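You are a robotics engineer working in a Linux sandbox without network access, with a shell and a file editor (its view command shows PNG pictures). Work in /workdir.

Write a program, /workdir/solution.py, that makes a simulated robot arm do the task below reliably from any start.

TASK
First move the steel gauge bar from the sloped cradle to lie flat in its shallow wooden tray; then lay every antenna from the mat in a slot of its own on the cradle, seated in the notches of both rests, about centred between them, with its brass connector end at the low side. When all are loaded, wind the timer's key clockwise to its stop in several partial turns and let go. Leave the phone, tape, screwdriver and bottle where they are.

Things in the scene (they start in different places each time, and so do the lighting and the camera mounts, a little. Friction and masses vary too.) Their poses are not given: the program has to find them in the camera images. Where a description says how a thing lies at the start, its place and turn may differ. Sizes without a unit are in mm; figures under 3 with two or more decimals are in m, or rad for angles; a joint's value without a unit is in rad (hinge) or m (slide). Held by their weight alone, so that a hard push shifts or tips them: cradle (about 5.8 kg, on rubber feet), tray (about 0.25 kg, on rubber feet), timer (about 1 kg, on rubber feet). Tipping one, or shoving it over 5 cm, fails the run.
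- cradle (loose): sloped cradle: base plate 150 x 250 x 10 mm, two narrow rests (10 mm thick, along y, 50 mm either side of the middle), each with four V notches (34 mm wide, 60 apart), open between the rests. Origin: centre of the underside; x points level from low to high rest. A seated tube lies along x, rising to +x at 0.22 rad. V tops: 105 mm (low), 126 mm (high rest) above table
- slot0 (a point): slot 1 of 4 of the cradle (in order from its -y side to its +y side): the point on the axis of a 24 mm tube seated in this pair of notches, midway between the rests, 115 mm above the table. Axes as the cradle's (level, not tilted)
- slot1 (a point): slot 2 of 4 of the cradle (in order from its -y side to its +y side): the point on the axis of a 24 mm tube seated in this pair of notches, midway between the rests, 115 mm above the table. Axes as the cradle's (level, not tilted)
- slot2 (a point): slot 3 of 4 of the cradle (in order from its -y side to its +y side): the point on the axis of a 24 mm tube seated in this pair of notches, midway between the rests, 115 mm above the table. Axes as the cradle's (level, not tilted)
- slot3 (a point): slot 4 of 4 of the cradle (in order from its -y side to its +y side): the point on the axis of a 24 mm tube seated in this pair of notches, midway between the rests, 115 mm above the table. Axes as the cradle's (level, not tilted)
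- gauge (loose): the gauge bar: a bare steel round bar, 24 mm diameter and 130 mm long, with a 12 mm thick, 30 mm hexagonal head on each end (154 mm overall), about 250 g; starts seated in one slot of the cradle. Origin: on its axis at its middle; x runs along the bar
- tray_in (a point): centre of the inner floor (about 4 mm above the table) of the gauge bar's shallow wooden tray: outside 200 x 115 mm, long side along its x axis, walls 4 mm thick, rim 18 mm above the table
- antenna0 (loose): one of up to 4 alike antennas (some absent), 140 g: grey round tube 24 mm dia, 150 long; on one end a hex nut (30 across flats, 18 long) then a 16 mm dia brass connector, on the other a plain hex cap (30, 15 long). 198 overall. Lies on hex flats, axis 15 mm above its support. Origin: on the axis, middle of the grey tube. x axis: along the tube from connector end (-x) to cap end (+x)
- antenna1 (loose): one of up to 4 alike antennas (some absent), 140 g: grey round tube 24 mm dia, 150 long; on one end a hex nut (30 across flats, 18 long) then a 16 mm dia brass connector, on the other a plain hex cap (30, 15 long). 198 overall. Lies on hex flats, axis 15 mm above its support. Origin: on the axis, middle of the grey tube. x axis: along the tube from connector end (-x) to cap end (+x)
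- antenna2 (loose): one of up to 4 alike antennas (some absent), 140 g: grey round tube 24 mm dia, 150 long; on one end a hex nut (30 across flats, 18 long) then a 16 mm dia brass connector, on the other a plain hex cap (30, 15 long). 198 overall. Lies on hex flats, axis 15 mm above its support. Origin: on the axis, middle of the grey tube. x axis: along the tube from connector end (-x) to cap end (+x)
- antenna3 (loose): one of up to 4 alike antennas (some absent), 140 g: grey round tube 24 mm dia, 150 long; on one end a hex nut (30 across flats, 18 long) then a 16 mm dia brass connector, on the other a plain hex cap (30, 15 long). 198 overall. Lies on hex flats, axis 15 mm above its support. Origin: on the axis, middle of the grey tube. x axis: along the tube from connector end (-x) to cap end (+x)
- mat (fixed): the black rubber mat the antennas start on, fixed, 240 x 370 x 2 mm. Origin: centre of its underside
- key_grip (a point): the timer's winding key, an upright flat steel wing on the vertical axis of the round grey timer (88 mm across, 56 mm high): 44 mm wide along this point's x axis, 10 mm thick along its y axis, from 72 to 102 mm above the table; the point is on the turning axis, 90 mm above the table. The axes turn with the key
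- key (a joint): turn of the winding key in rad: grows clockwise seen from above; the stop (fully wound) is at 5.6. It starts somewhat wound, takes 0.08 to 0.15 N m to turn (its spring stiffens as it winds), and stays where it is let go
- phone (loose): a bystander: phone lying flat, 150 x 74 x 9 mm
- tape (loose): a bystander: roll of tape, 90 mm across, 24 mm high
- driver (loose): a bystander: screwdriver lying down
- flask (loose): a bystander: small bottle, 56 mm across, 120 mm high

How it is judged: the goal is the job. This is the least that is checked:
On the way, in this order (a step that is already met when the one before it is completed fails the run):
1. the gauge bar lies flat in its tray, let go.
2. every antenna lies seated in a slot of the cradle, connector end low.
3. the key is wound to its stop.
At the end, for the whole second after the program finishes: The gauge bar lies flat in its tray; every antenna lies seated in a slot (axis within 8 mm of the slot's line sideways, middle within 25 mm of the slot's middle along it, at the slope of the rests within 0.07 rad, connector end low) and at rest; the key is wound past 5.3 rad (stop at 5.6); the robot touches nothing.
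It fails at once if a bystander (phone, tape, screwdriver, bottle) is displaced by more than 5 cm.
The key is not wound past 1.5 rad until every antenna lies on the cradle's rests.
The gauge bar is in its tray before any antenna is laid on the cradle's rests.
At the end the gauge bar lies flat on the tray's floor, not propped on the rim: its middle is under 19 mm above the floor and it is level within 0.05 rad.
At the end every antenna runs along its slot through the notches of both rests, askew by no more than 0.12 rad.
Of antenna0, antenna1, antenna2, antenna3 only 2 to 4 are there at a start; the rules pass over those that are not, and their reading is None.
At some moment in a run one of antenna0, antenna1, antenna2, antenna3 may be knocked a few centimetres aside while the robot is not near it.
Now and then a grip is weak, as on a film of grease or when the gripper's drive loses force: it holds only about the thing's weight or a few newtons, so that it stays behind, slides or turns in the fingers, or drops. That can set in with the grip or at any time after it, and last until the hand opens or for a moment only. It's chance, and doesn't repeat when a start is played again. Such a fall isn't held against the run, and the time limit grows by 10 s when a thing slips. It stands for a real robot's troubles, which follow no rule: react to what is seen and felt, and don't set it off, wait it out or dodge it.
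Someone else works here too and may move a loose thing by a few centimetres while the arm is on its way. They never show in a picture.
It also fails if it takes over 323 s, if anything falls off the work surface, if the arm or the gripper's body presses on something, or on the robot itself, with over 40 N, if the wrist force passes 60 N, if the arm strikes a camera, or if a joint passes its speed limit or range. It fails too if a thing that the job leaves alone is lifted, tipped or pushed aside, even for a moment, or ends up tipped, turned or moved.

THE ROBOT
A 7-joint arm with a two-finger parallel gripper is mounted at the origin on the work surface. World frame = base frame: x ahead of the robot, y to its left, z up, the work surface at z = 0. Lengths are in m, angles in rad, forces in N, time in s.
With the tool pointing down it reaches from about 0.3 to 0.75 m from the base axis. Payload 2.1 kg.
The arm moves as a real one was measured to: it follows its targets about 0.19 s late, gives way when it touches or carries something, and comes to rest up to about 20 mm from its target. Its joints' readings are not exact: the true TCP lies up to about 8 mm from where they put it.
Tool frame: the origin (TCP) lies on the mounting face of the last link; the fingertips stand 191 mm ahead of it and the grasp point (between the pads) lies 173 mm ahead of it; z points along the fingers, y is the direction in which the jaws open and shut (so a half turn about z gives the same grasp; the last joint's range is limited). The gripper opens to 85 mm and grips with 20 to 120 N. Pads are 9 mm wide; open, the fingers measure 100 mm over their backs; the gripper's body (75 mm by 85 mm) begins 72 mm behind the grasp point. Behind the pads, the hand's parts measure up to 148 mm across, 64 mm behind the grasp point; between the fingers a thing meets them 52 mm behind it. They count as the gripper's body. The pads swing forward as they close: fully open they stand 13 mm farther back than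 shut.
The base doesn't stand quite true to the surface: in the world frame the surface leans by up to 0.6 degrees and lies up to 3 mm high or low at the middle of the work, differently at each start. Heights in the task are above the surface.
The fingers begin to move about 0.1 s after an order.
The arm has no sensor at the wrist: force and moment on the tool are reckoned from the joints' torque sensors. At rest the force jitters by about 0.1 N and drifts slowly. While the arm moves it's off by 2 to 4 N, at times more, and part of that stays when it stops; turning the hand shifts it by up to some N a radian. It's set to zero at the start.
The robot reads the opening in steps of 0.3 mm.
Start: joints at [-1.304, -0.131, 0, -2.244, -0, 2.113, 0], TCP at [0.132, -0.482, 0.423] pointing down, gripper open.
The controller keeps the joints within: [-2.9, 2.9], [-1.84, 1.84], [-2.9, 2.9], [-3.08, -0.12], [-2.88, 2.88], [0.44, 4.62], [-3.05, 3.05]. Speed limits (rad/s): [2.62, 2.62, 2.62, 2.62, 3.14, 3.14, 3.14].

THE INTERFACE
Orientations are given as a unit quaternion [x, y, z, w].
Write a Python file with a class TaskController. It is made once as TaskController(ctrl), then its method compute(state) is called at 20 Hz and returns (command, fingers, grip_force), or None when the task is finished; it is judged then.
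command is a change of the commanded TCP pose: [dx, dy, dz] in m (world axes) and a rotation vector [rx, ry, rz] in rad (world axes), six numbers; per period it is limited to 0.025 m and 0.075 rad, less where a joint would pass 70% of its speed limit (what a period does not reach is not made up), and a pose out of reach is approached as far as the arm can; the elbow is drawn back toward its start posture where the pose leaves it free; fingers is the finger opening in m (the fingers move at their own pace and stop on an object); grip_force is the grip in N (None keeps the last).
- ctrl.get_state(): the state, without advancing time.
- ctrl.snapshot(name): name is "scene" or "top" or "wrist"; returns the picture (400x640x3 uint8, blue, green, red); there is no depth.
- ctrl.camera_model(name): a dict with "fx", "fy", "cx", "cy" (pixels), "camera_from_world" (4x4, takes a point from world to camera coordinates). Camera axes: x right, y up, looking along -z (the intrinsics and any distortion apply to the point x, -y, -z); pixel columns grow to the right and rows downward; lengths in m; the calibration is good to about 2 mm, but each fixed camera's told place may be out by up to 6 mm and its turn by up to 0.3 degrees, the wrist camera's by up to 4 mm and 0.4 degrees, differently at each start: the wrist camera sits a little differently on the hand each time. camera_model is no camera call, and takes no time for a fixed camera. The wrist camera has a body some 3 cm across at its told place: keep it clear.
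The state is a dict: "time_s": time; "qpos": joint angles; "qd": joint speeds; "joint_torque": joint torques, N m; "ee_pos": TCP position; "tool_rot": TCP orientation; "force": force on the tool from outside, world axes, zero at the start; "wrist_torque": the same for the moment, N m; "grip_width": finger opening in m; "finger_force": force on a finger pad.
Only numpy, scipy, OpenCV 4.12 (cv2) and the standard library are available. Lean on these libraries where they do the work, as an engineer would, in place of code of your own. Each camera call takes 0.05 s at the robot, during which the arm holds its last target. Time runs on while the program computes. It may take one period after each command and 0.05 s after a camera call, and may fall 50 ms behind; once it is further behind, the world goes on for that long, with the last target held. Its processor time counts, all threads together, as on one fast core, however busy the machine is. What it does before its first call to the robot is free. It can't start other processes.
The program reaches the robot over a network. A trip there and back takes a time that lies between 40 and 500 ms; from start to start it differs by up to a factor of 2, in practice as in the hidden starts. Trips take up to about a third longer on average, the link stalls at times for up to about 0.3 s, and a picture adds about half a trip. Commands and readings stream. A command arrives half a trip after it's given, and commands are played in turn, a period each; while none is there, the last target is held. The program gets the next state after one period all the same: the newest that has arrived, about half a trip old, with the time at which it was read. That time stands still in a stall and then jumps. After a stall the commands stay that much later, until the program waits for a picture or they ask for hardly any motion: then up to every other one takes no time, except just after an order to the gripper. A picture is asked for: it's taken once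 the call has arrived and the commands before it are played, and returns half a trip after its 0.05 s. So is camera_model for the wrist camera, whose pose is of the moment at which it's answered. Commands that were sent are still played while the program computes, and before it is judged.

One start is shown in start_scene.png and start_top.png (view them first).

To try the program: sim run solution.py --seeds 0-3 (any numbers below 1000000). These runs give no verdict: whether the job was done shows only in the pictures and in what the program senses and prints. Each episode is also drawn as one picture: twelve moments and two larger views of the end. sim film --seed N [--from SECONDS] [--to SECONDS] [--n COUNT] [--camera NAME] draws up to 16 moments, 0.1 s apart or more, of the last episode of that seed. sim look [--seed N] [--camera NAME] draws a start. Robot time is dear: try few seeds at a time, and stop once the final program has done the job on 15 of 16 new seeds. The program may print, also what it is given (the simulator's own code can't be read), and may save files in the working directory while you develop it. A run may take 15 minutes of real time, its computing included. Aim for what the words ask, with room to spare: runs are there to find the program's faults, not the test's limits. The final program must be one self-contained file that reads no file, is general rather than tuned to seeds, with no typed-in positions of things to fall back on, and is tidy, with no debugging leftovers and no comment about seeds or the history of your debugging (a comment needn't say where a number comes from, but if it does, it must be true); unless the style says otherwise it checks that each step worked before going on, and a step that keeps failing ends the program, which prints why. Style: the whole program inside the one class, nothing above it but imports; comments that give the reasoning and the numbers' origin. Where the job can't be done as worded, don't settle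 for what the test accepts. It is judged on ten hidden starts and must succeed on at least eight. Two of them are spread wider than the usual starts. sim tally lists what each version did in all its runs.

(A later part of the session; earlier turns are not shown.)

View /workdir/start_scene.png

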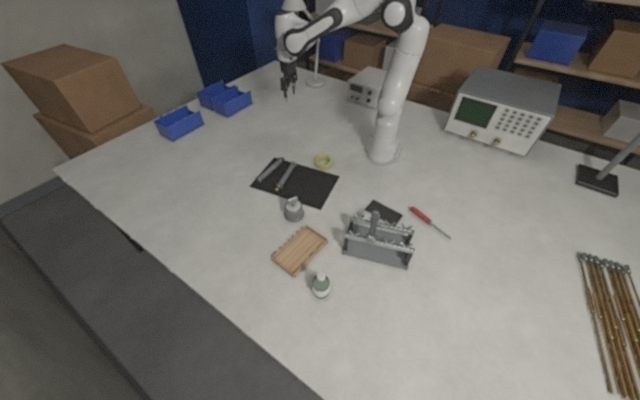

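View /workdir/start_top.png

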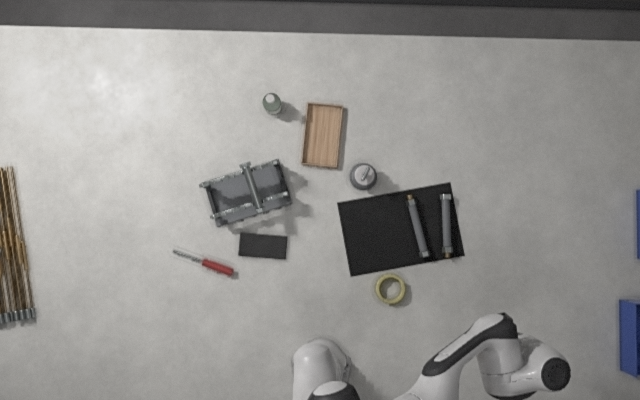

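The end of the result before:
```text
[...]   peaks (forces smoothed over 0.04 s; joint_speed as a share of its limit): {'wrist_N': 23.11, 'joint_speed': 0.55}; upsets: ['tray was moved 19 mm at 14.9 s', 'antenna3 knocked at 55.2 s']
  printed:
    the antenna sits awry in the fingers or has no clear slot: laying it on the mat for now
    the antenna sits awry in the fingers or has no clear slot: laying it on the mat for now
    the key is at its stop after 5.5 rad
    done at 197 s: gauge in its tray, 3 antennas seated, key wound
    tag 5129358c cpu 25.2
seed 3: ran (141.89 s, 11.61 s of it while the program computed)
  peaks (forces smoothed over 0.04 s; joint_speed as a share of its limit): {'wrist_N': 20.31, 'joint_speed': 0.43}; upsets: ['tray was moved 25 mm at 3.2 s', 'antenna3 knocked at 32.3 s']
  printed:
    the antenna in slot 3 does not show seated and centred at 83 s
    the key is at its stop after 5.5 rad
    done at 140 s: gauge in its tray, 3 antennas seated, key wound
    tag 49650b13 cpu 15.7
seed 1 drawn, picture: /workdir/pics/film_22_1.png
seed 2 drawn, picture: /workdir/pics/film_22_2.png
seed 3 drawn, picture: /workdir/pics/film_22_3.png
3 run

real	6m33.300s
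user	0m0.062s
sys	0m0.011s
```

```bash
cd /workdir; sed -n 1,520p solution.py
```

```bash
cd /workdir; sed -n 521,1100p solution.py
```

```bash
cd /workdir; cat dev/dbg.py dev/go.sh dev/show.py; cat data/s1.txt | cut -c1-200 | head -220
```

```text
from collections import deque
from itertools import islice, product

import cv2
import numpy as np
from scipy.spatial.transform import Rotation


class TaskController:
    """Stows the gauge bar, loads the antennas into the cradle and winds the timer.

    Things are found by fitting the edges of simple solid models to the pictures. The top camera says roughly
    where things are. The wrist camera measures again just before every contact: that cancels most of the arm's
    own error, and catches things that were moved meanwhile. The job is written as generators that yield one
    command per period.

    The hand frame has its origin at the grasp point, x along a held bar and z back up the fingers.
    A goal is that frame's (x, y, z, yaw, rise). Solids are sized in mm, everything else in m and rad.
    """

    SLOPE = 0.22
    SLOTS = (-0.09, -0.03, 0.03, 0.09)
    CRUISE = 0.205  # grasp point height at which a held bar clears a seated antenna's cap (152 mm) by 28 mm
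    HOVER = 0.045  # height above a contact for the last look: fingertips clear a bar's heads by 18 mm
    DEPTH = 0.006  # a bar is held this far past the grasp point, which keeps the tips 3 mm off its support
    BALANCE = -0.006  # an antenna's centre of mass along its axis, estimated from its parts' volumes
    WRIST_RANGE = 2.85  # hand yaw either side of the arm's bearing; the last joint ends at 3.05
    TILT_RANGE = 0.38  # tilting the hand outwards much more brings the wrist near its singularity
    GRIP = 80  # N; the fingers flex under it, so the 24 mm tube reads about 19 mm and the 10 mm key about 7 mm
    TIME_LIMIT = 323

    # How far a fit may stray from its start (x, y, z, then turns about them), as standard deviations.
    STANDING = (0.02, 0.02, 0.008, 0.012, 0.012, 0.3)  # the table's lean is at most 0.6 degrees
    FROM_AFAR = (0.02, 0.02, 0.001, 0.002, 0.002, 0.3)  # the top camera cannot tell height
    LYING = (0.02, 0.02, 0.01, 0.1, 0.03, 0.3)
    ASKEW = (0.02, 0.02, 0.02, 0.3, 0.2, 0.3)
    SEATED = (0.02, 0.002, 0.001, 0.3, 0.005, 0.02)  # the notches fix all but the place along the slot
    HELD = (0.02, 0.001, 0.001, 0.2, 0.1, 0.01)  # the pads fix the side position and the yaw

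    class Failure(Exception):
        """A step keeps failing, so the job ends."""

    class Dropped(Exception):
        """The fingers have lost what they held."""

    class Shape:
        """A union of convex prisms, with points sampled along their edges."""

        def __init__(self, prisms, step):
            """A prism is (section, extent, rounding); rounding 1 rounds its side edges and 2 its rims too."""
            planes, self.first, points, tangents, sides = [], [], [], [], []
            for section, extent, rounding in prisms:
                n, base = len(section), len(planes)
                self.first.append(base)
                rims = np.roll(section, -1, 0) - section
                normals = np.vstack([np.cross(rims, extent), [np.cross(rims[0], rims[1])] * 2])
                anchors = np.vstack([section, section[0], section[0] + extent])
                outward = np.sign((normals * (anchors - section.mean(0) - extent / 2)).sum(1))
                normals *= (outward / np.linalg.norm(normals, axis=1))[:, None]
                planes += list(np.c_[normals, -(normals * anchors).sum(1)])
                for i in range(n):
                    for start, run, other, rounded in ((section[i], rims[i], n, rounding > 1),
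                                                       (section[i] + extent, rims[i], n + 1, rounding > 1),
                                                       (section[i], extent, (i - 1) % n, rounding > 0)):
                        length = np.linalg.norm(run)
                        count = max(round(length / step), 1)
                        points += [start + run * (k + 0.5) / count for k in range(count)]
                        tangents += [run / length] * count
                        sides += [(base + i, base + other) if rounded else (-1, -1)] * count
            self.planes, self.points = np.array(planes, np.float32), np.array(points)
            self.tangents, self.sides = np.array(tangents), np.array(sides)
            self.cargo = {}  # (shape, relative pose) of things that lie on this one and hide parts of it

        def heights(self, points):
            """Height of each point over each face."""
            return cv2.gemm(np.c_[points, np.ones(len(points))].astype(np.float32), self.planes, 1, None, 0,
                            flags=cv2.GEMM_2_T)

        def hides(self, pose, eye, points):
            """Which sight lines cross this shape at pose. It is shrunk 0.2 mm so that its own front edges show."""
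            heights = self.heights((np.vstack([eye, points]) - pose[:3, 3]) @ pose[:3, :3]) + 0.0002
            at_eye, at_end = heights[0], heights[1:]
            crossing = at_eye / (at_eye - at_end + 1e-12)
            enter = np.where(at_eye > 0, np.where(at_end < 0, crossing, 2), 0)
            leave = np.where((at_eye <= 0) & (at_end > 0), crossing, 1)
            return (np.maximum.reduceat(enter, self.first, 1) < np.minimum.reduceat(leave, self.first, 1)).any(1)

        def outline(self, pose, eye, screens):
            """Indices of the edge points that show from eye. A rounded edge shows only as a silhouette."""
            front = self.heights([(eye - pose[:3, 3]) @ pose[:3, :3]])[0] > 0
            shown = np.flatnonzero((self.sides[:, 0] < 0) | (front[self.sides[:, 0]] != front[self.sides[:, 1]]))
            for shape, at in [(self, pose), *screens, *((load, pose @ on) for load, on in self.cargo.values())]:
                shown = shown[~shape.hides(at, eye, self.cloud(pose, shown))]
            return shown

        def cloud(self, pose, which=slice(None)):
            return self.points[which] @ pose[:3, :3].T + pose[:3, 3]

        def clearance(self, pose, points):
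            """Least distance (never overstated) from this shape at pose to the points; negative if one is inside."""
            local = (points - pose[:3, 3]) @ pose[:3, :3]
            local = np.vstack([local[np.abs(local).max(1) < 0.2], [0.2, 0.2, 0.2]])
            return float(np.maximum.reduceat(self.heights(local), self.first, 1).min())

    class View:
        """A picture with its camera, in which shapes are found by their edges."""

        def __init__(self, image, model, pose, screens=()):
            """screens are (shape, pose) pairs known to stand in the way."""
            self.image, self.model, self.pose, self.screens = image, model, pose, list(screens)
            lens = np.array([[model["fx"], 0, model["cx"]], [0, model["fy"], model["cy"]], [0, 0, 1]])
            self.matrix = lens @ np.diag([1.0, -1.0, -1.0]) @ np.linalg.inv(pose)[:3]
            self.eye, self.responses = pose[:3, 3], {}
            # The square root evens out edge contrast between lit and shaded parts.
            root = cv2.GaussianBlur(np.sqrt(image.astype(np.float32)), (0, 0), 0.8)
            grey, warm = cv2.split(cv2.transform(root, np.float32([[1 / 3, 1 / 3, 1 / 3], [-1, 0, 1]])))
            # Red over blue, less the tint of the light: 0 on grey things, 0.13 or more on wood and brass.
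            self.warmth = (warm / (grey + 2) - np.median(warm[::8, ::8] / (grey[::8, ::8] + 2))) * (grey > 5)
            # Those are painted one even tone, brighter than white, which wipes out wood grain and shadows on it.
            layer = grey + (19 - grey) * np.clip((self.warmth - 0.025) / 0.09, 0, 1)
            self.gradient = cv2.merge([cv2.Sobel(layer, cv2.CV_32F, *order, scale=1 / 8) for order in ((1, 0), (0, 1))])

        def project(self, points):
            image = points @ self.matrix[:, :3].T + self.matrix[:, 3]
            return image[..., :2] / np.maximum(image[..., 2:], 0.01)

        def lift(self, mask, height):
            """World points at a given height that the mask's pixels show."""
            rows, columns = np.nonzero(mask)
            rays = np.c_[columns, rows, np.ones(len(rows))] @ np.linalg.inv(self.matrix[:, :3]).T
            return self.eye + rays * (height - self.eye[2]) / rays[:, 2:]

        def frames(self, points):
            pixels = self.project(points)
            return ((pixels > 3) & (pixels < np.array(self.image.shape[1::-1]) - 4)).all(1)

        def sample(self, layer, points):
            """A picture layer's values at world points."""
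            if len(points) == 0:
                return np.zeros(0)
            pixels = self.project(points).astype(np.float32)
            return cv2.remap(layer, pixels.reshape(len(points), -1, 2), None, cv2.INTER_LINEAR).reshape(
                points.shape[:-1] + layer.shape[2:])

        def shows(self, points):
            """Which of the points are in the picture and not behind a screen."""
            seen = self.frames(points)
            for shape, at in self.screens:
                seen &= ~shape.hides(at, self.eye, points)
            return seen

        def outline(self, shape, pose):
            shown = shape.outline(pose, self.eye, self.screens)
            return shown[self.frames(shape.cloud(pose, shown))]

        def edges(self, shape, pose, shown):
            """World points, pixels and pixel normals of the shown edge points."""
            points = shape.cloud(pose, shown)
            pixels = self.project(points)
            along = self.project(points + 1e-4 * shape.tangents[shown] @ pose[:3, :3].T) - pixels
            return points, pixels, along[:, ::-1] * [-1, 1] / (np.linalg.norm(along, axis=1, keepdims=True) + 1e-12)

        def peaks(self, pixels, normals, reach):
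            """Merit (0 to 1) and offset of the picture's edges square to each normal, within reach pixels along it."""
            offsets = np.arange(-reach - 1, reach + 2)
            at = (pixels[:, None] + offsets[:, None] * normals[:, None]).astype(np.float32)
            dx, dy = cv2.split(cv2.remap(self.gradient, at, None, cv2.INTER_LINEAR))
            across = np.abs(dx * normals[:, :1] + dy * normals[:, 1:])
            strength = across * (across ** 2 / (dx ** 2 + dy ** 2 + 1e-9)) ** 3
            before, peak, after = strength[:, :-2], strength[:, 1:-1], strength[:, 2:]
            between = np.clip(0.5 * (after - before) / (np.abs(2 * peak - before - after) + 1e-6), -0.5, 0.5)
            return self.saturate(peak) * (peak >= before) * (peak >= after), offsets[1:-1] + between

        @staticmethod
        def saturate(strength):
            """Edge strength as 0 to 1, so that one glaring edge cannot outvote many plain ones."""
            return strength ** 2 / (strength ** 2 + 0.15 ** 2)

        def scores(self, shape, pose, shifts):
            """About the share of the shape's visible outline that the picture confirms, at each small shift."""
            shown = self.outline(shape, pose)
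            if len(shown) < 30:
                return np.zeros(len(shifts))
            points, _, normals = self.edges(shape, pose, shown)
            found = (self.peaks(self.project(points + shift), normals, 2) for shift in shifts)
            return np.array([(merit * np.clip(1.6 - 0.6 * np.abs(offset), 0, 1)).max(1).mean() for merit, offset in found])

        def score(self, shape, pose):
            return float(self.scores(shape, pose, np.zeros((1, 3)))[0])

        def response(self, slack):
            """For each of 8 edge directions, how strong an edge lies within about slack pixels."""
            if slack not in self.responses:
                size, angle = cv2.cartToPolar(*cv2.split(self.gradient))
                strength, sector = (255 * self.saturate(size)).astype(np.uint8), (angle * (8 / np.pi)).astype(np.uint8) % 8
                near = (strength * ((sector == k) | (sector == (k - 1) % 8)) for k in range(8))
                spread = (cv2.dilate(layer, np.ones((slack | 1,) * 2, np.uint8)) for layer in near)
                self.responses[slack] = [cv2.GaussianBlur(layer, (0, 0), 0.5 * slack) for layer in spread]
            return self.responses[slack]

        def search(self, shape, poses, shifts, step, apart=None):
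            """Try each pose at each shift (a grid of this step); yield the distinct matches, best first."""
            pixels_per_step = step * self.model["fx"] / np.linalg.norm(poses[0][:3, 3] - self.eye)
            maps = np.stack(self.response(int(np.clip(round(0.6 * pixels_per_step), 1, 6))))
            offsets = (shifts @ self.matrix[:, :3].T).astype(np.float32)
            scores = np.zeros((len(poses), len(shifts)))
            for i, pose in enumerate(poses):
                shown = self.outline(shape, pose)
                if len(shown) >= 30:
                    shown = shown[np.linspace(0, len(shown) - 1, min(len(shown), 150)).astype(int)]
                    points, _, normals = self.edges(shape, pose, shown)
                    sector = np.rint(np.arctan2(normals[:, 1], normals[:, 0]) * 8 / np.pi).astype(np.int32) % 8
                    image = (points @ self.matrix[:, :3].T + self.matrix[:, 3]).astype(np.float32)
                    u, v, w = (image[:, k] + offsets[:, k, None] for k in range(3))
                    column = (u / w + 0.5).astype(np.int32).clip(0, maps.shape[2] - 1)
                    row = (v / w + 0.5).astype(np.int32).clip(0, maps.shape[1] - 1)
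                    scores[i] = maps.take((sector * maps.shape[1] + row) * maps.shape[2] + column).mean(1)
            given = np.zeros((0, 6))
            for index in np.argsort(-scores, axis=None)[:3000]:
                pose = poses[index // len(shifts)].copy()
                pose[:3, 3] += shifts[index % len(shifts)]
                ends = np.r_[pose[:3, 3] - 0.07 * pose[:3, 0], pose[:3, 3] + 0.07 * pose[:3, 0]]
                if (np.abs(given - ends).max(1, initial=0) > (apart or 2.2 * step)).all():
                    given = np.vstack([given, ends])
                    yield pose

        def refine(self, shape, start, freedom, reaches=(6, 4, 3, 2, 2)):
            """Fit a shape's edges to the nearest picture edges, paired anew at each Gauss-Newton step."""
            pose, stiffness, shown = start.copy(), 1 / np.array(freedom) ** 2, self.outline(shape, start)
            for reach in reaches if len(shown) >= 30 else ():
                points, pixels, normals = self.edges(shape, pose, shown)
                merit, offset = self.peaks(pixels, normals, reach)
                merit = merit * np.exp(-0.5 * (offset / reach) ** 2)
                rows, best = np.arange(len(points)), merit.argmax(1)
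                miss = offset[rows, best]
                # Neighbouring samples err together, so each counts as good to 2 pixels only.
                trust = merit[rows, best] / (1 + (2 * miss / reach) ** 2) / 2.0 ** 2
                moves = [np.broadcast_to(axis, points.shape) for axis in pose[:3, :3].T]
                moves += [np.cross(axis, points - pose[:3, 3]) for axis in pose[:3, :3].T]
                jacobian = ((self.project(points + 1e-5 * np.array(moves)) - pixels) * normals).sum(2) / 1e-5
< truncated lines 241-280 >
...ead(reach, step), [0])))

    @staticmethod
    def box(x, y, z, rounding=0):
        section = [(x[0], y[0], z[0]), (x[1], y[0], z[0]), (x[1], y[1], z[0]), (x[0], y[1], z[0])]
        return np.array(section) / 1000, np.array([0, 0, z[1] - z[0]]) / 1000, rounding

    @staticmethod
    def rod(axis, span, radius, rounding, corners=24):
        """A regular prism about the x (0) or z (2) axis."""
        turn = np.arange(corners) * 2 * np.pi / corners
        section = np.c_[np.full(corners, span[0]), radius * np.cos(turn), radius * np.sin(turn)]
        return np.roll(section, axis, 1) / 1000, np.eye(3)[axis] * (span[1] - span[0]) / 1000, rounding

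    def build_shapes(self):
        """Sizes are the task's where it gives them; the others were measured in the camera pictures."""
        shape, box, rod = self.Shape, self.box, self.rod

        def head(span):
            return rod(0, span, 15 / np.cos(np.pi / 6), 0, corners=6)

        self.gauge_shape = shape([rod(0, (-65, 65), 12, 1), head((-77, -65)), head((65, 77))], 0.003)
        self.antenna_shape = shape([rod(0, (-75, 75), 12, 1), head((-93, -75)), head((75, 90)),
                                    rod(0, (-108, -93), 8, 1, corners=16)], 0.003)
        self.tray_shape = shape([box((-100, 100), (-57.5, 57.5), (0, 18), 2)], 0.003)
        self.mat_shape = shape([box((-120, 120), (-185, 185), (0, 2), 2)], 0.008)
        body = [rod(2, (-3, 15), 44, 2, 40), rod(2, (17, 50), 38.2, 2, 40), rod(2, (57, 58), 31.6, 2, 40)]
        self.timer_body = shape(body, 0.004)
        self.timer_shape = shape(body + [box((-21.5, 21.5), (-4.3, 4.3), (73, 101), 2)], 0.002)
        self.bottle_shape = shape([rod(2, (0, 85), 28, 2), rod(2, (105, 120), 14, 2)], 0.006)

        # The rests, each a bar with four V's on it, lean with the slope of a seated tube.
        rests, frame = [], [box((-75, 75), (-125, 125), (0, 10))]
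        for x, side in product((-51, 51), (-1, 1)):
            frame.append(box((x, x + 10), (105 * side, 120 * side), (10, 84 + self.SLOPE * x)))
            for y in 1000 * np.array(self.SLOTS):
                flank = [(x - 5, y + side * out, up) for out, up in ((0, -17), (17, 0), (19.5, -2.5), (2.5, -19.5))]
                rests.append((np.array(flank) / 1000, np.array([0.01, 0, 0]), 0))
        for side in (-1, 1):
            frame.append(box((-45, 55), (110 * side, 120 * side), (10, 28)))
            rests.append(box((51 * side - 5, 51 * side + 5), (-122.5, 122.5), (-34, -19.5)))
        lean = self.pose(rise=self.SLOPE)[:3, :3]
        rests = [(section @ lean.T + [0, 0, 0.115], lean @ extent, 0) for section, extent, _ in rests]
        self.cradle_shape = shape(frame + rests, 0.006)

        # The hand by opening in mm: pads, the knuckles behind them, the links (148 mm across when open), the body.
        self.hand_shapes = {}
        for opening in range(0, 90, 2):
            half, back = opening / 2, 13 * (max(opening - 10, 0) / 75) ** 2
            parts = [box((-18, 38), (-43, 43), (72, 160))]
            for side in (-1, 1):
                parts += [box((-5.5, 5.5), (side * half, side * (half + 8)), (back - 18, 45)),
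                          box((-9, 9), (side * half, side * (half + 17)), (back + 16, 55)),
                          box((-20, 20), (side * half, side * (half + 24)), (back + 36, 72)),
                          box((-18, 18), (side * half, side * (64 + half / 4.2)), (54, 100))]
            self.hand_shapes[opening] = shape(parts, 1)

    def hand_shape(self, opening):
        return self.hand_shapes[2 * int(np.clip(round(500 * opening), 0, 44))]

    def seat(self, slot, along=0.0):
        """Pose of a seated bar in the cradle's frame."""
        return self.pose((0, self.SLOTS[slot], 0.115), rise=self.SLOPE) @ self.pose((along, 0, 0))

    def seat_of(self, bar, along=0.018):
        """The slot in which this bar lies seated, connector low and about centred, or None."""
        for slot in range(len(self.SLOTS)):
            off = np.linalg.inv(self.cradle @ self.seat(slot)) @ bar
            if (np.abs(off[:3, 3]) < (along, 0.005, 0.007)).all() and np.abs(self.heading(off)).max() < 0.06:
                return slot
        return None

    @staticmethod
    def gap(bar, other):
        """Greatest plan distance of one bar's middle stretch from another's axis; under 24 mm they are one bar."""
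        points = (bar[:3, 3] + np.outer([-0.04, 0.04], bar[:3, 0]) - other[:3, 3])[:, :2]
        axis = other[:2, 0] / np.linalg.norm(other[:2, 0])
        return np.linalg.norm(points - np.outer(np.clip(points @ axis, -0.13, 0.13), axis), axis=1).max()

    @staticmethod
    def overlap(bar, other, within, share):
        """Whether more than a share of one bar's length comes within a plan distance of another's axis."""
        along = np.linspace(-0.08, 0.08, 33)
        first, second = (pose[:2, 3] + np.outer(along, pose[:2, 0]) for pose in (bar, other))
        return np.mean(np.linalg.norm(first[:, None] - second, axis=2).min(1) < within) > share

    # ------------------------------------------------------------------ seeing

    def calibrate_wrist(self, image, told):
        """The wrist camera's pose in the hand frame, shifted so that the open pads show where they are."""
        half = 500 * self.state["grip_width"] + 0.5
        pads = self.Shape([self.box((-4.5, 4.5), (side * half, side * (half + 1.5)), (-5, 35)) for side in (-1, 1)], 0.0005)
        # Only the tip edge and the far edge of each pad stand clear against the table.
        x, y, z = 1000 * pads.points.T
        clear = (np.abs(y) < half + 0.01) & ((x > 4.49) | (z < -4.99))
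        pads.points, pads.tangents, pads.sides = pads.points[clear], pads.tangents[clear], pads.sides[clear]
        poses = [self.pose((0, 0, z)) for z in self.spread(0.004, 0.002)]
        seen, score = self.View(image, self.wrist_model, told).find(
            pads, poses, self.grid(0.006, 0.001), 0.001, (0.01, 0.01, 0.01, 1e-4, 1e-4, 1e-4))
        return np.linalg.inv(seen) @ told if score > 0.6 and np.linalg.norm(seen[:3, 3]) < 0.008 else told

    def top_view(self):
        return self.View(self.ctrl.snapshot("top"), self.top_model, np.linalg.inv(self.top_model["camera_from_world"]))

    def spots(self, view, mask, height):
        """Every other pixel of a mask as world points, within the arm's reach and ahead of its base."""
        sparse = np.zeros_like(mask)
        sparse[::2, ::2] = mask[::2, ::2]
        points = view.lift(sparse, height)
        radius = np.hypot(points[:, 0], points[:, 1])
        return points[(radius > 0.24) & (radius < 0.86) & (points[:, 0] > 0.16)]

    def busy(self, view):
        """Pixels with a clear edge within 4 pixels, which takes in the middle of a bar."""
        return cv2.dilate((np.linalg.norm(view.gradient, axis=2) > 0.2).astype(np.uint8), np.ones((9, 9))) > 0

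    def find_from_top(self, view, name, shape, spots, turns, least):
        if len(spots):
            middle = np.median(spots, 0) * [1, 1, 0]
            poses = [self.pose(middle, yaw) for yaw in turns]
            pose, score = view.find(shape, poses, spots * [1, 1, 0] - middle, 0.0065, self.FROM_AFAR, tries=12)
            if score > least:
                return pose
        raise self.Failure(f"the top camera does not show the {name}")

    def survey(self, view):
        """Rough poses of everything but the bars, from the top camera."""
        def covered(mask, size, share):
            return cv2.blur(mask.astype(np.float32), (size, size)) > share

        def beside(spots, pose, x, y):
            return spots[(np.abs((spots - pose[:3, 3]) @ pose[:3, :2]) > (x, y)).any(1)]

        # Brightness relative to the bare table, which a closing wider than the mat uncovers.
        grey = cv2.cvtColor(view.image, cv2.COLOR_BGR2GRAY).astype(np.float32)
        table = cv2.morphologyEx(cv2.resize(grey, None, fx=0.25, fy=0.25, interpolation=cv2.INTER_AREA),
                                 cv2.MORPH_OPEN, np.ones((3, 3)))
        table = cv2.blur(cv2.morphologyEx(table, cv2.MORPH_CLOSE, np.ones((31, 31))), (9, 9))
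        shade = grey / cv2.resize(table, grey.shape[::-1])
        coloured = (view.warmth > 0.06) & (shade > 0.3)
        half_turn = np.arange(-np.pi / 2, np.pi / 2, np.pi / 45)

        self.mat = self.find_from_top(view, "mat", self.mat_shape, self.spots(view, covered(shade < 0.6, 71, 0.55), 0),
                                      half_turn, 0.6)
        self.tray = self.find_from_top(view, "tray", self.tray_shape,
                                       self.spots(view, covered(coloured, 25, 0.9), 0), half_turn, 0.6)
        spots = beside(self.spots(view, covered((shade < 0.88) & ~coloured, 41, 0.7), 0.04), self.mat, 0.17, 0.23)
        self.cradle = self.find_from_top(view, "cradle", self.cradle_shape, spots, np.r_[half_turn, half_turn + np.pi], 0.4)

        spots = self.spots(view, covered(self.busy(view), 13, 0.5) & ~covered(coloured, 35, 0.08), 0.04)
        for pose, x, y in ((self.mat, 0.13, 0.195), (self.tray, 0.11, 0.07), (self.cradle, 0.085, 0.135)):
            spots = beside(spots, pose, x, y)
        self.timer = self.find_from_top(view, "timer", self.timer_body, spots, [0], 0.4)
        bottle = self.find_from_top(view, "bottle", self.bottle_shape, beside(spots, self.timer, 0.06, 0.06), [0], 0)

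        # To keep clear of: the bottle (full width up to its top), and the tape and screwdriver by their colour.
        wall = self.bottle_shape.cloud(bottle)
        low = beside(beside(self.spots(view, coloured, 0.024), self.tray, 0.11, 0.067), self.mat, 0.135, 0.185)
        self.bystanders = np.vstack([wall, wall * [1, 1, 0] + [0, 0, 0.12], low])

    def bar_score(self, view, shape, bar):
        """Edge score, less if the tube is not grey, and for an antenna more if the brass is at its connector."""
        def warmth(start, end):
            along = np.linspace(start, end, 8)
            points = bar[:3, 3] + np.outer(along, bar[:3, 0]) + [0, 0, 0.004]
            values = view.sample(view.warmth, points[view.shows(points)])
            return np.clip(values.mean() / 0.12, 0, 1) if len(values) > 3 else None

        score = view.score(shape, bar) - 0.4 * max((warmth(-0.055, 0.055) or 0) - 0.5, 0)
        # A tube is smooth along its length: an edge running right across it belongs to something else.
        middle = bar[:3, 3] + np.outer(self.spread(0.05, 0.001), bar[:3, 0])
        middle = middle[view.shows(middle)]
        if len(middle) > 20:
            along = np.diff(view.project(middle[[0, -1]]), axis=0)[0]
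            lines = middle[:, None] + np.outer(self.spread(0.006, 0.003), np.cross([0, 0, 1], bar[:3, 0]))
            steps = np.abs(view.sample(view.gradient, lines) @ along) / np.linalg.norm(along)
            score -= 0.2 * view.saturate(np.median(steps, 1).max() / 2)
        if shape is self.antenna_shape:
            brass = warmth(-0.106, -0.099)
            score += (0 if brass is None else 0.2 * (brass - 0.5)) - 0.05 * (warmth(0.099, 0.106) or 0)
        return score

    def least_score(self, shape):
        """Above this a match counts as a bar. The steel gauge mirrors its surroundings and has no brass."""
        return 0.58 if shape is self.antenna_shape else 0.48

    def fit_bar(self, view, shape, start, freedom):
        """Pose and score of the bar near start. Its long edges fix the axis, then its heads the place along it."""
        axis, fits = view.refine(shape, start, freedom), []
        slides = self.spread(0.06, 0.0015)
        for sense in [axis, axis @ self.pose(yaw=np.pi)] if shape is self.antenna_shape else [axis]:
            scores = view.scores(shape, sense, np.outer(slides, sense[:3, 0]))
            for _ in range(2):
                best = slides[scores.argmax()]
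                scores[np.abs(slides - best) < 0.008] = 0
                fits.append(view.refine(shape, sense @ self.pose((best, 0, 0)), freedom, (4, 3, 2, 2)))
        return max(((bar, self.bar_score(view, shape, bar)) for bar in fits), key=lambda fit: fit[1])

    def antennas_on_mat(self, view):
        """Poses of the antennas in a top view, where each is a bright ridge on the black mat."""
        inside = np.zeros(view.image.shape[:2], np.uint8)
        corners = np.array([(-1, -1), (1, -1), (1, 1), (-1, 1)]) * (0.112, 0.177) @ self.mat[:3, :2].T + self.mat[:3, 3]
        cv2.fillConvexPoly(inside, np.rint(view.project(corners)).astype(np.int32), 1)
        grey = cv2.GaussianBlur(cv2.cvtColor(view.image, cv2.COLOR_BGR2GRAY).astype(np.float32), (0, 0), 1)
        # 0 at the mat's own level and off the mat, 1 where it is at least twice as bright.
        bright = np.clip(grey / np.median(grey[inside > 0]) - 1, 0, 1) * inside
        spots = self.spots(view, bright > 0.3, 0.02)
        if len(spots) == 0:
            return []
        turns, ridge = np.arange(0, np.pi, np.pi / 60), []
        for yaw in turns:
            along, across = self.pose(yaw=yaw)[:3, :2].T
            stations = spots[:, None] + np.outer(self.spread(0.1, 0.01), along)
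            middle, left, right = (view.sample(bright, stations + side * across) for side in (0, 0.021, -0.021))
            contrast = middle - np.maximum(left, right)
            # The ridge must hold over most of an antenna's length, not only on average.
            ridge.append(contrast.mean(1) * (np.mean(contrast > 0.25, axis=1) > 0.65))
        ridge, bars = np.array(ridge), []
        for index in np.argsort(-ridge, axis=None)[:np.count_nonzero(ridge > 0.3)]:
            bar = self.pose(spots[index % len(spots)], turns[index // len(spots)])
            if all(self.gap(bar, other) > 0.03 for other in bars):
                tip = np.outer(np.linspace(0.075, 0.115, 14), bar[:3, 0])
                ahead, behind = (view.sample(view.warmth, bar[:3, 3] + side * tip).max() for side in (1, -1))
                bars.append(bar @ self.pose(yaw=np.pi if ahead > behind else 0) @ self.pose((0.009, 0, -0.003)))
        return bars

    def match_bars(self, view, shape, poses, shifts, step, freedom, tries):
        """Poses of the distinct bars in a wrist view, best match first."""
        rough = [view.refine(shape, start, freedom, (6, 3, 2))
                 for start in islice(view.search(shape, poses, shifts, step, apart=1.4 * step), 10 * tries)]
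        starts, bars = [], []
        for start in sorted(rough, key=lambda bar: -view.score(shape, bar)):
            if len(starts) < tries and all(self.gap(start, other) > 0.006 for other in starts):
                starts.append(start)
        fits = sorted((self.fit_bar(view, shape, start, freedom) for start in starts), key=lambda fit: -fit[1])
        for bar, score in fits:
            if score > max(self.least_score(shape), fits[0][1] - 0.3) and not any(self.overlap(bar, other, 0.02, 0.3) for other in bars):
                bars.append(bar)
        return bars

    def look(self):
```

```text
        """A wrist view taken at rest, with the hand as a screen."""
        yield from self.rest()
        image = self.ctrl.snapshot("wrist")
        self.state = self.ctrl.get_state()
        hand = self.hand()
        return self.View(image, self.wrist_model, hand @ self.hand_eye, [(self.hand_shape(self.state["grip_width"]), hand)])

    def relocate(self, view, shape, pose, reach, turn, least):
        """A standing thing's pose within reach and turn of where it was, or None if it does not show there."""
        yaw = self.heading(pose)[0]
        step = 0.004 if reach > 0.02 else 0.003
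        poses = [self.pose(pose[:3, 3], yaw + angle) for angle in self.spread(turn, 0.2 if turn > 1 else 0.04)]
        rough = view.find(shape, poses, self.grid(reach, step), step, self.STANDING, tries=6)
        # Near-by parallel edges can trap that fit a few mm off, so a finer search follows, in height too.
        at, yaw = rough[0][:3, 3], self.heading(rough[0])[0]
        poses = [self.pose(at, yaw + angle) for angle in self.spread(0.04, 0.02)]
        shifts = np.array(list(product(self.spread(0.008, 0.002), repeat=3)))
        found, score = max(rough, view.find(shape, poses, shifts, 0.002, self.STANDING, tries=6), key=lambda fit: fit[1])
        return found if score > least else None

    def see_cradle(self, view):
        found = self.relocate(view, self.cradle_shape, self.cradle, 0.072, 0.28, 0.42)
        if found is None:  # the top camera can hardly tell the high rest from the low one
            found = self.relocate(view, self.cradle_shape, self.cradle @ self.pose(yaw=np.pi), 0.072, 0.28, 0.52)
        self.cradle = self.cradle if found is None else found
        return found is not None

    def see_tray(self, view):
        found = self.relocate(view, self.tray_shape, self.tray, 0.1, 0.48, 0.5)
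        self.tray = self.tray if found is None else found
        return found is not None

    def see_timer(self, view, reach):
        """Updates the timer's pose, whose x axis runs along the key."""
        found = self.relocate(view, self.timer_shape, self.timer, reach, np.pi / 2, 0.42)
        self.timer = self.timer if found is None else found
        return found is not None

    def see_bars(self, view, shape, guess, reach):
        """Bars within reach of a guess and lying much as it does, nearest first."""
        yaw, rise = self.heading(guess)
        poses = [self.pose(guess[:3, 3], yaw + angle, rise) for angle in self.spread(0.6 if reach > 0.02 else 0.1, 0.05)]
        bars = self.match_bars(view, shape, poses, self.grid(reach, 0.005), 0.005, self.LYING, 5 if reach > 0.02 else 2)
        return sorted(bars, key=lambda bar: self.gap(bar, guess))

    def see_held(self, view, shape):
        """Updates the held bar's pose in the hand frame; whether it could be made out."""
        hand = self.hand()
        start = self.pose((0, 0, -self.DEPTH), *self.heading(self.held)) @ self.pose(
            ((self.held[:3, 3] + [0, 0, self.DEPTH]) @ self.held[:3, 0], 0, 0))
        bar, score = self.fit_bar(view, shape, hand @ start, self.HELD)
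        if score < self.least_score(shape) + 0.1:
            # It may have swung about the line between the pads, until it met the hand at about 0.9 rad.
            poses = [hand @ self.pose((0, 0, -self.DEPTH), rise=angle) for angle in self.spread(1.0, 0.1)]
            swung, better = max((self.fit_bar(view, shape, pose, self.HELD) for pose in poses), key=lambda fit: fit[1])
            if better > score + 0.08:
                bar, score = swung, better
        if score > self.least_score(shape) - 0.1:
            self.held = np.linalg.inv(hand) @ bar
            view.screens.append((shape, bar))
        return score > self.least_score(shape) - 0.1

    def see_seated(self, view):
        """Checks the loaded slots. An antenna that is off centre or gone goes on the waiting list.
        Returns whether all are at least still in their notches."""
        in_notches = True
        for slot, (shape, on) in list(self.cradle_shape.cargo.items()):
            expected = self.cradle @ self.seat(slot, on[0, 3])
            if view.shows(expected[:3, 3] + np.outer(self.spread(0.09, 0.01), expected[:3, 0])).mean() < 0.5:
                continue
            bar, score = self.fit_bar(view, shape, expected, self.SEATED)
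            seen = score > self.least_score(shape) - 0.05
            if seen and self.seat_of(bar) == slot:
                self.cradle_shape.cargo[slot] = (shape, np.linalg.inv(self.cradle) @ bar)
            else:
                print(f"the antenna in slot {slot + 1} does not show seated and centred at {self.state['time_s']:.0f} s")
                del self.cradle_shape.cargo[slot]
                self.waiting.insert(0, bar if seen else expected)
                in_notches &= seen and self.seat_of(bar, 0.04) == slot
        return in_notches

    def see_gauge_in_tray(self, view):
        """Whether the view shows the gauge flat on the tray's floor; if it is over the tray, updates its pose."""
        # The steel mirrors the wood at its flanks, which blurs its edges, but its top shows as a grey strip.
        xs, ys = self.spread(0.106, 0.002), self.spread(0.06, 0.002)
        cells = np.array(list(product(xs, ys, [0.028])))
        points = cells @ self.tray[:3, :3].T + self.tray[:3, 3]
        grey = (view.sample(view.warmth, points) < 0.05) & view.shows(points)
        grey = cv2.morphologyEx(grey.reshape(len(xs), -1).astype(np.uint8), cv2.MORPH_OPEN, np.ones((3, 3)))
        count, labels = cv2.connectedComponents(grey)
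        for label in range(1, count):
            strip = cells[labels.ravel() == label, :2]
            axis = np.linalg.svd(strip - strip.mean(0), full_matrices=False)[2][0]
            if 0.135 < np.ptp(strip @ axis) < 0.18 and np.ptp(strip @ [-axis[1], axis[0]]) < 0.04:
                self.gauge = self.tray @ self.pose((*strip.mean(0), 0.019), np.arctan2(axis[1], axis[0]))
                # Wholly between the walls, it has nothing to be propped on.
                return bool((np.abs(strip).max(0) < (0.101, 0.052)).all())
        return False

    def see_strays(self, view, shape):
        """Bars that lie any way round: flat on the table, propped on something, on the cradle or leaning on it."""
        busy = np.zeros(view.image.shape[:2], bool)
        busy[::6, ::6] = self.busy(view)[::6, ::6]
        for height, rises, from_cradle in ((0.02, (0,), 1), (0.125, (-0.22, 0, 0.22), 0.17), (0.04, (-0.2, 0.2), 1),
                                           (0.07, (-0.9, -0.55, 0.55, 0.9), 0.22)):
            spots = view.lift(busy, height + self.cradle[2, 3])
            spots = spots[(np.linalg.norm(spots[:, :2] - self.cradle[:2, 3], axis=1) < from_cradle)
                          & (np.linalg.norm(spots[:, :2] - self.goal[:2], axis=1) < 0.25)]
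            if len(spots):
                middle = np.r_[self.goal[:2], spots[0, 2]]
                poses = [self.pose(middle, yaw, rise) for yaw, rise in product(np.arange(0, np.pi, np.pi / 45), rises)]
                bars = self.match_bars(view, shape, poses, spots - middle, 0.007, self.ASKEW, 8)
                bars = self.unclaimed(bars, self.waiting)
                if bars:
                    return bars
        return []

    def unclaimed(self, bars, others=()):
        """Those of the bars that are neither known to lie where they belong nor among the others."""
        known = [self.cradle @ on for _, on in self.cradle_shape.cargo.values()] + [self.gauge] * self.stowed + list(others)
        return [bar for bar in bars
                if all(self.gap(bar, other) > 0.015 or abs(bar[2, 3] - other[2, 3]) > 0.022 for other in known)]

    # ------------------------------------------------------------------ moving

    def tool(self):
        tool = np.eye(4)
        tool[:3, :3], tool[:3, 3] = Rotation.from_quat(self.state["tool_rot"]).as_matrix(), self.state["ee_pos"]
        return tool

    def hand(self):
        return self.tool() @ self.tool_to_hand

    def error(self):
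        """Measured minus wanted hand pose: position, then rotation vector."""
        hand, wanted = self.hand(), self.pose(self.goal[:3], *self.goal[3:])
        return np.r_[hand[:3, 3] - wanted[:3, 3], Rotation.from_matrix(hand[:3, :3] @ wanted[:3, :3].T).as_rotvec()]

    def tick(self, servo=0):
        """One period. The arm stops some mm short of its target, so the target is the goal plus a trim, which
        integrates the error on the axes in servo. Trim that is still on its way to the arm is not added again."""
        if self.held is not None and self.state["grip_width"] < 0.011:
            self.held = None
            raise self.Dropped
        if self.state["time_s"] > self.last_reading:
            self.trim = self.trim - 0.22 * np.array(servo) * (self.error() + self.trim - self.trims[0])
            self.trim = np.clip(self.trim, *np.outer([-1, 1], [0.02] * 3 + [0.08] * 3))
        self.last_reading = self.state["time_s"]
        self.trims.append(self.trim)
        offset = self.trim + self.push
        target = self.pose(self.goal[:3] + offset[:3], *self.goal[3:])
        target[:3, :3] = Rotation.from_rotvec(offset[3:]).as_matrix() @ target[:3, :3]
        target = target @ np.linalg.inv(self.tool_to_hand)
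        shift = target[:3, 3] - self.sent[:3, 3]
        turn = Rotation.from_matrix(target[:3, :3] @ self.sent[:3, :3].T).as_rotvec()
        share = 1 / max(1, np.linalg.norm(shift) / 0.0245, np.linalg.norm(turn) / 0.074)
        self.sent[:3, 3] += share * shift
        self.sent[:3, :3] = Rotation.from_rotvec(share * turn).as_matrix() @ self.sent[:3, :3]
        yield share * np.r_[shift, turn], self.opening, self.GRIP

    def rest(self):
        """Wait until the commands have taken effect and fresh readings show that the hand stands still."""
        for _ in range(self.lag - min(self.idle_ticks, self.lag)):
            yield from self.tick()
        for _ in range(40):
            before, then = self.hand(), self.state["time_s"]
            yield from self.tick()
            change = np.abs(self.hand() - before) / max(self.state["time_s"] - then, 1e-9)
            if self.state["time_s"] > then and change[:3, 3].max() < 0.008 and change[:3, :3].max() < 0.04:
                return

    def start_from_here(self):
        """Take the measured pose as the commanded one. The controller cuts commands near a joint's limits."""
        hand, self.sent = self.hand(), self.tool()
        yaw, rise = self.heading(hand)
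        self.goal = np.r_[hand[:3, 3], self.goal[3] + self.wrap(yaw - self.goal[3]), rise]
        self.trim = np.zeros(6)
        self.trims.extend([self.trim] * self.lag)

    def path(self, goal, speed, turn_rate=1.35):
        """Goals a period apart with ramped speed. They are interpolated about the base axis, so that the last
        joint runs straight from its start to its end and stays in range."""
        def polar(g):
            return np.r_[np.hypot(g[0], g[1]), np.arctan2(g[1], g[0]), g[2:]]

        start, change = polar(self.goal), polar(goal) - polar(self.goal)
        length = np.linalg.norm([change[0], change[1] * (start[0] + max(change[0], 0)), change[2]])
        seconds = max(length / speed + abs(change[4]) / 2, np.linalg.norm(change[3:]) / turn_rate,
                      abs(change[1] - change[3]) / 1.6)
        steps = max(int(np.ceil(seconds * 20)), 1)
        ramp = min(int(np.clip(speed * 23, 3, 8)), steps + 2)
        for share in np.cumsum(np.convolve(np.ones(steps), np.ones(ramp))) / (steps * ramp):
            radius, bearing, *others = start + share * change
            self.idle_ticks = 0
            yield np.array([radius * np.cos(bearing), radius * np.sin(bearing), *others])

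    def move(self, goal, speed=0.35):
        for self.goal in self.path(goal, speed):
            yield from self.tick()

    def within(self, tolerance):
        return (np.abs(self.error()) < [tolerance] * 3 + [0.01 + 4 * tolerance] * 3).all()

    def settle(self, tolerance, patience=1.5):
        """Trim the hand onto its goal; whether it got near enough to go on."""
        yield from self.rest()
        if not self.within(0.018):
            goal = self.goal
            self.start_from_here()
            yield from self.move(goal, 0.15)
            yield from self.rest()
        for _ in range(round(patience * 20)):
            if self.within(tolerance):
                break
            yield from self.tick(1)
        return self.within(0.008)

    @staticmethod
    def above(goal, height):
        return goal + [0, 0, height, 0, 0]

    def travel(self, at, yaw, extra=0.0):
        """Straight up to cruising height, then across with the hand upright."""
        hanging = 0 if self.held is None else 0.11 * max(abs(self.held[2, 0]) - 0.1, 0)
        if self.goal[2] < self.CRUISE + hanging - 0.005:
            yield from self.move(np.r_[self.goal[:2], self.CRUISE + hanging, self.goal[3:]])
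        # The trim made up for friction in one posture and direction; it would only be wrong in the next.
        self.trim = np.zeros(6)
        radius = np.hypot(*at[:2])
        yield from self.move(np.r_[at[:2] * np.clip(radius, 0.32, 0.76) / radius, self.CRUISE + hanging + extra, yaw, 0])

    def approach(self, goal):
        """To the hover pose over a goal, by way of cruising height unless the hand is nearly over it."""
        if np.linalg.norm(goal[:2] - self.goal[:2]) > 0.03 or abs(goal[3] - self.goal[3]) > 0.3:
            yield from self.travel(goal, goal[3])
        yield from self.move(self.above(goal, self.HOVER))

    def lower(self, goal):
        """Sink to a goal from its hover pose, trimming sideways on the way and in height at the end. Stops at a
        push of 11 N (the reading errs by up to 4 N in motion). Returns whether the hand got there."""
        yield from self.move(np.r_[goal[:2], self.goal[2] - 0.006, goal[3:]], 0.1)
        if not (yield from self.settle(0.005)):
            return False
        free, goals = self.state["force"], list(self.path(goal, 0.055))
        for count, self.goal in enumerate(goals + goals[-1:] * (self.lag + 16)):
            arrived = count >= len(goals) + self.lag
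            if arrived and abs(self.error()[2]) < 0.0015:
                break
            yield from self.tick((0, 0, 1, 0, 0, 0) if arrived else (1, 1, 0, 1, 1, 1))
            if np.linalg.norm(self.state["force"] - free) > 11:
                self.goal = np.r_[self.goal[:2], self.hand()[2, 3] - self.trim[2], self.goal[3:]]
                break
        yield from self.rest()
        return self.hand()[2, 3] - goal[2] < 0.007

    def fingers(self, opening):
        """Order the fingers and wait until they have stopped; returns their opening."""
        self.opening, self.held = opening, None
        widths = deque(maxlen=3)
        for count in range(40):
            then = self.state["time_s"]
            yield from self.tick()
            if self.state["time_s"] > then:
< truncated lines 264-306 >
        # One picture gives the rise to about 0.05 rad only, so a bar that seems nearly level is taken as level.
        level = abs(rise) < 0.08
        yaw, tilt = self.yaw_for(yaw, bar[:3, 3]), 0 if level else np.clip(rise, -self.TILT_RANGE, self.TILT_RANGE)
        balance, options = self.BALANCE * (shape is self.antenna_shape), []
        for shift, opening in product((0, -0.012, 0.012, -0.024, 0.024, -0.04, 0.04, -0.055, 0.055), (0.046, 0.038, 0.031)):
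            hand = self.pose(bar[:3, 3] + (balance + shift) * bar[:3, 0], yaw, tilt) @ self.pose((0, 0, self.DEPTH))
            room = self.hand_shape(opening).clearance(hand, obstacles)
            options.append((min(room, 0.005) - 0.08 * abs(shift) + 0.15 * opening, np.r_[hand[:3, 3], yaw, tilt], opening))
            if room > 0.005 and len(options) == 1:
                break
        return max(options, key=lambda option: option[0])[1:]

    def spot_bar(self, shape, guess, target):
        """Look down on a guess; the unclaimed bars near it, nearest first."""
        self.opening = 0.046
        yaw = self.heading(guess)[0] + self.choose_sense(shape, guess, target)
        yield from self.travel(guess[:3, 3], self.yaw_for(yaw, guess[:3, 3]))
        view = yield from self.look()
        if np.linalg.norm(guess[:2, 3] - self.cradle[:2, 3]) < 0.13:
            self.see_cradle(view)
        return self.unclaimed(self.see_bars(view, shape, guess, 0.12), self.waiting if shape is self.gauge_shape else ())

    def hunt(self, shape, near):
        """Search for a bar that fell or is not where it was: first around near, then over the rest of the work."""
        self.opening = 0.085
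        for count, at in enumerate((near, near, self.cradle[:3, 3], self.tray[:3, 3], self.mat[:3, 3], self.timer[:3, 3])):
            # The second look turns the hand, to see what the fingers hid.
            yield from self.travel(at, np.arctan2(at[1], at[0]) + 1.5 * (count == 1), 0.085)
            bars = self.see_strays((yield from self.look()), shape)
            if bars:
                return bars[0]
        raise self.Failure("a bar is nowhere to be seen")

    def recover(self, shape, origin):
        """Where a bar that slipped from the fingers may be now."""
        print(f"a bar slipped from the fingers at {self.state['time_s']:.0f} s")
        hand = self.hand()[:3, 3]
        if np.linalg.norm(hand[:2] - origin[:2, 3]) < 0.04:
            return origin
        return (yield from self.hunt(shape, hand))

    def pick(self, shape, bar, target, neighbours):
        """Grip a bar that has been seen from above and lift it clear. Returns where it lay; self.held tells
        whether it is in the hand."""
        for _ in range(3):
            sense = self.choose_sense(shape, bar, target)
            grasp, self.opening = self.plan_grasp(shape, bar, sense, neighbours)
            yield from self.approach(grasp)
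            view = yield from self.look()
            bars = self.see_bars(view, shape, bar, 0.015) or self.unclaimed(self.see_bars(view, shape, bar, 0.07))
            if not bars:
                return bar
            stayed = np.abs(bars[0] - bar)[:3, 3].max() < 0.015 and bars[0][:3, 0] @ bar[:3, 0] > 0.98
            bar = bars[0]
            if stayed:
                break
        else:
            return bar
        grasp, self.opening = self.plan_grasp(shape, bar, sense, neighbours)
        if not (yield from self.lower(grasp)):
            print("something keeps the fingers from getting round the bar")
            return bar
        opening = self.opening
        width = yield from self.fingers(0)
        if not 0.0165 < width < 0.027 or self.state["finger_force"] < self.GRIP / 2:
            print(f"no sound grip on the tube: {1000 * width:.0f} mm at {self.state['finger_force']:.0f} N")
            yield from self.fingers(opening)
            return bar
        rise = self.heading(bar @ self.pose(yaw=sense))[1] - grasp[4]
        self.held = (self.pose((0, 0, -self.DEPTH), rise=rise * (abs(rise) > 0.08)) @ self.pose(yaw=sense)
                     @ self.pose(((bar[:3, 3] - grasp[:3]) @ bar[:3, 0], 0, 0)))
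        yield from self.move(self.above(self.goal, 0.02), 0.1)
        yield from self.travel(self.goal, self.goal[3])
        return bar

    def release_goal(self, shape, target):
        """The goal that puts the held bar at target, as far as the hand's tilt allows."""
        goals, ahead = [], np.sign(self.held[0, 0])
        for option in [target] + [target @ self.pose(yaw=np.pi)] * (shape is self.gauge_shape):
            yaw = self.yaw_for(self.heading(option)[0] + np.pi * (ahead < 0), option[:3, 3], 3.0)
            tilt = np.clip(ahead * (self.heading(option)[1] - self.heading(self.held)[1]), -self.TILT_RANGE, self.TILT_RANGE)
            # Where the tilt falls short, the bar swings level about the pads as it lands; so aim the gripped point.
            gripped = option[:3, 3] - option[:3, 0] * ((self.held[:3, 3] + [0, 0, self.DEPTH]) @ self.held[:3, 0])
            goals.append(np.r_[gripped + self.DEPTH * self.pose(yaw=yaw, rise=tilt)[:3, 2], yaw, tilt])
        return min(goals, key=lambda goal: abs(goal[3] - np.arctan2(goal[1], goal[0])))

    def place(self, shape, see, aim):
        """Lay the held bar at aim(), after a look from above and one from close by. see(view) refreshes what
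        aim() goes by and tells whether it showed. Returns the pose aimed at, or None if aim() found no place."""
        target, blocked = aim(), False
        if target is not None:
            goal = self.release_goal(shape, target)
            yield from self.travel(goal, goal[3])
        for _ in range(6):
            if target is None:
                return None
            view = yield from self.look()
            self.see_held(view, shape)
            if not see(view):
                yield from self.travel(goal, goal[3], 0.06)
                continue
            target = aim()
            if target is None:
                return None
            goal = self.release_goal(shape, target)
            if np.abs(self.above(goal, self.HOVER) - self.goal)[:3].max() > 0.012 or abs(goal[3] - self.goal[3]) > 0.1:
                yield from self.approach(goal)
            elif (yield from self.lower(goal)) or blocked:
                yield from self.fingers(0.042)
                yield from self.move(self.above(self.goal, 0.03), 0.12)
                return target
            else:
                blocked = True
                yield from self.move(self.above(goal, self.HOVER), 0.1)
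        raise self.Failure("the place for a bar does not show or keeps moving")

    def aim_at_tray(self):
        """Flat on the tray's floor, as near its middle as leaves the hand 25 mm from the tall things."""
        obstacles = self.obstacles()
        obstacles = obstacles[obstacles[:, 2] > self.tray[2, 3] + 0.035]

        def merit(target):
            goal = self.release_goal(self.gauge_shape, target)
            room = self.hand_shape(0.042).clearance(self.pose(goal[:3], *goal[3:]), obstacles)
            return min(room, 0.025) - 0.1 * np.linalg.norm(target[:2, 3] - self.tray[:2, 3])

        places = product((0, -0.008, 0.008), (0, -0.01, 0.01, -0.02, 0.02))
        return max((self.tray @ self.pose((x, y, 0.019)) for x, y in places), key=merit)

    def aim_at_cradle(self):
        """The best free seat for the held antenna, or None if there is none or it is held too far awry."""
        # The pads have to fit between the rests, and the hand has to make up for any swing.
        if abs(self.held[0, 3]) > 0.032 or abs(self.held[2, 0]) > 0.15 or not self.cradle_in_order:
            return None
        turn = np.arange(0, 2 * np.pi, 0.15)
        winding = [self.timer[:3, 3] + np.c_[radius * np.cos(turn), radius * np.sin(turn), np.full(len(turn), z)]
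                   for radius, z in ((0.025, 0.09), (0.04, 0.12), (0.065, 0.15))]
        obstacles = np.vstack([self.bystanders, *winding])

        def merit(option):
            # Keep from the bottle and from where the hand will wind the key. With room to spare, the slot
            # farthest from the mat goes first, so that nothing is carried over loaded ones.
            bar = self.cradle @ self.seat(*option)
            return (min(self.antenna_shape.clearance(bar, obstacles), 0.02) - 0.3 * abs(option[1])
                    + 0.02 * np.linalg.norm(bar[:2, 3] - self.mat[:2, 3]) + 0.004 * (option[0] == self.slot))

        free = [slot for slot in range(len(self.SLOTS)) if slot not in self.cradle_shape.cargo
                and not any(other[2, 3] > 0.06 and self.overlap(self.cradle @ self.seat(slot), other, 0.04, 0)
                            for other in self.waiting)]
        if not free:
            return None
        self.slot, along = max(product(free, (0, -0.007, 0.007)), key=merit)
        return self.cradle @ self.seat(self.slot, along)

    def aim_at_mat(self):
        """The place on the mat with the most room for the held antenna and the hand."""
        obstacles = self.obstacles([(self.antenna_shape, bar) for bar in self.waiting])

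        def merit(at):
            room = min(shape.clearance(at, obstacles) for shape in (self.hand_shape(0.046), self.antenna_shape))
            return min(room, 0.04) - 0.01 * np.linalg.norm(at[:3, 3] - self.mat[:3, 3])

        target = max((self.mat @ self.pose((0, y, 0.02)) for y in self.spread(0.14, 0.02)), key=merit)
        hand_outward = (target[:2, 0] @ target[:2, 3] > 0) == (self.held[0, 0] > 0)
        return target if hand_outward else target @ self.pose(yaw=np.pi)

    # ------------------------------------------------------------------ the gauge and the antennas

    def inspect(self, pose, see, name):
        """Look down on a thing from cruising height, and from higher if it does not show."""
        bearing = np.arctan2(pose[1, 3], pose[0, 3])
        for extra in (0, 0.1):
            yield from self.travel(pose[:3, 3], bearing + self.wrap(self.heading(pose)[0] - bearing, np.pi), extra)
            view = yield from self.look()
            if see(view):
                return view
        raise self.Failure(f"the wrist camera does not show the {name}")

    def find_gauge(self):
        view = yield from self.inspect(self.cradle, self.see_cradle, "cradle")
        fits = [self.fit_bar(view, self.gauge_shape, self.cradle @ self.seat(slot), self.SEATED)
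                for slot in range(len(self.SLOTS))]
        self.gauge = max(fits, key=lambda fit: fit[1])[0]

    def check_tray(self):
        self.opening = 0.06
        self.stowed = self.see_gauge_in_tray((yield from self.inspect(self.tray, self.see_tray, "tray")))
        return self.stowed

    def stow_gauge(self):
        shape = self.gauge_shape
        for _ in range(6):
            try:
                bars = yield from self.spot_bar(shape, self.gauge, self.tray)
                if not bars:
                    self.gauge = yield from self.hunt(shape, self.gauge[:3, 3])
                else:
                    self.gauge = bars[0]
                    self.gauge = yield from self.pick(shape, self.gauge, self.tray, self.waiting)
                if self.held is not None:
                    self.see_held((yield from self.look()), shape)
                    self.gauge = yield from self.place(shape, self.see_tray, self.aim_at_tray)
            except self.Dropped:
                self.gauge = yield from self.recover(shape, self.gauge)
            if np.linalg.norm(self.gauge[:3, 3] - self.tray[:3, 3]) < 0.07 and (yield from self.check_tray()):
                return
        raise self.Failure("the gauge bar could not be laid flat in its tray")

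    def load_antenna(self):
        """One try at taking the first waiting antenna to a slot. Wherever else it ends up, it waits there."""
        shape, guess, self.slot = self.antenna_shape, self.waiting[0], None
        bars = yield from self.spot_bar(shape, guess, self.cradle)
        if not bars:
            del self.waiting[0]
            self.waiting.insert(0, (yield from self.hunt(shape, guess[:3, 3])))
            return
        # What shows may be a neighbour rather than the one sought; that one then stays on the list.
        bar = bars[0]
        del self.waiting[int(np.argmin([self.gap(bar, other) for other in self.waiting]))]
        if self.seat_of(bar) is not None:
            self.cradle_shape.cargo[self.seat_of(bar)] = (shape, np.linalg.inv(self.cradle) @ bar)
            return

        def see(view):
            shows = self.see_cradle(view)
            self.cradle_in_order = not shows or self.see_seated(view)
            return shows

        try:
            bar = yield from self.pick(shape, bar, self.cradle, bars[1:])
            if self.held is None:
                self.waiting.append(bar)
                return
            self.cradle_in_order = True
            seat = None
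            if self.see_held((yield from self.look()), shape):
                seat = yield from self.place(shape, see, self.aim_at_cradle)
            if seat is None:
                print("the antenna sits awry in the fingers or has no clear slot: laying it on the mat for now")
                self.waiting.append((yield from self.place(shape, lambda view: True, self.aim_at_mat)))
                return
        except self.Dropped:
            self.waiting.insert(0, (yield from self.recover(shape, bar)))
            return
        self.cradle_shape.cargo[self.slot] = (shape, np.linalg.inv(self.cradle) @ seat)
        self.see_seated((yield from self.inspect(seat, self.see_cradle, "cradle")))

    def load_antennas(self):
        """Load what is waiting, until a look at the cradle shows every antenna seated."""
        for _ in range(len(self.waiting) + 10):
            if self.waiting:
                yield from self.load_antenna()
            else:
                self.opening = 0.085
                self.see_seated((yield from self.inspect(self.cradle, self.see_cradle, "cradle")))
                if not self.waiting:
                    return
        raise self.Failure("an antenna could not be seated in the cradle")

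    # ------------------------------------------------------------------ the key

    def twist(self):
        """How far the hand is turned clockwise from the arm's bearing, which is about the last joint's angle."""
        return np.arctan2(self.goal[1], self.goal[0]) - self.goal[3]

    def grip_key(self):
        """Grip the key with the wrist turned back as far as it goes; whether the grip is sound."""
        def goal(near):
            # The fingertips reach 18 mm down the 30 mm wing.
            return np.r_[self.timer[:3, 3] + 0.102 * self.timer[:3, 2],
                         near + self.wrap(self.heading(self.timer)[0] - near, np.pi), 0]

        grip = goal(np.arctan2(self.timer[1, 3], self.timer[0, 3]) + 2.7 - np.pi / 2)
        yield from self.move(np.r_[grip[:2], max(self.goal[2], grip[2] + 0.035), grip[3:]])
```

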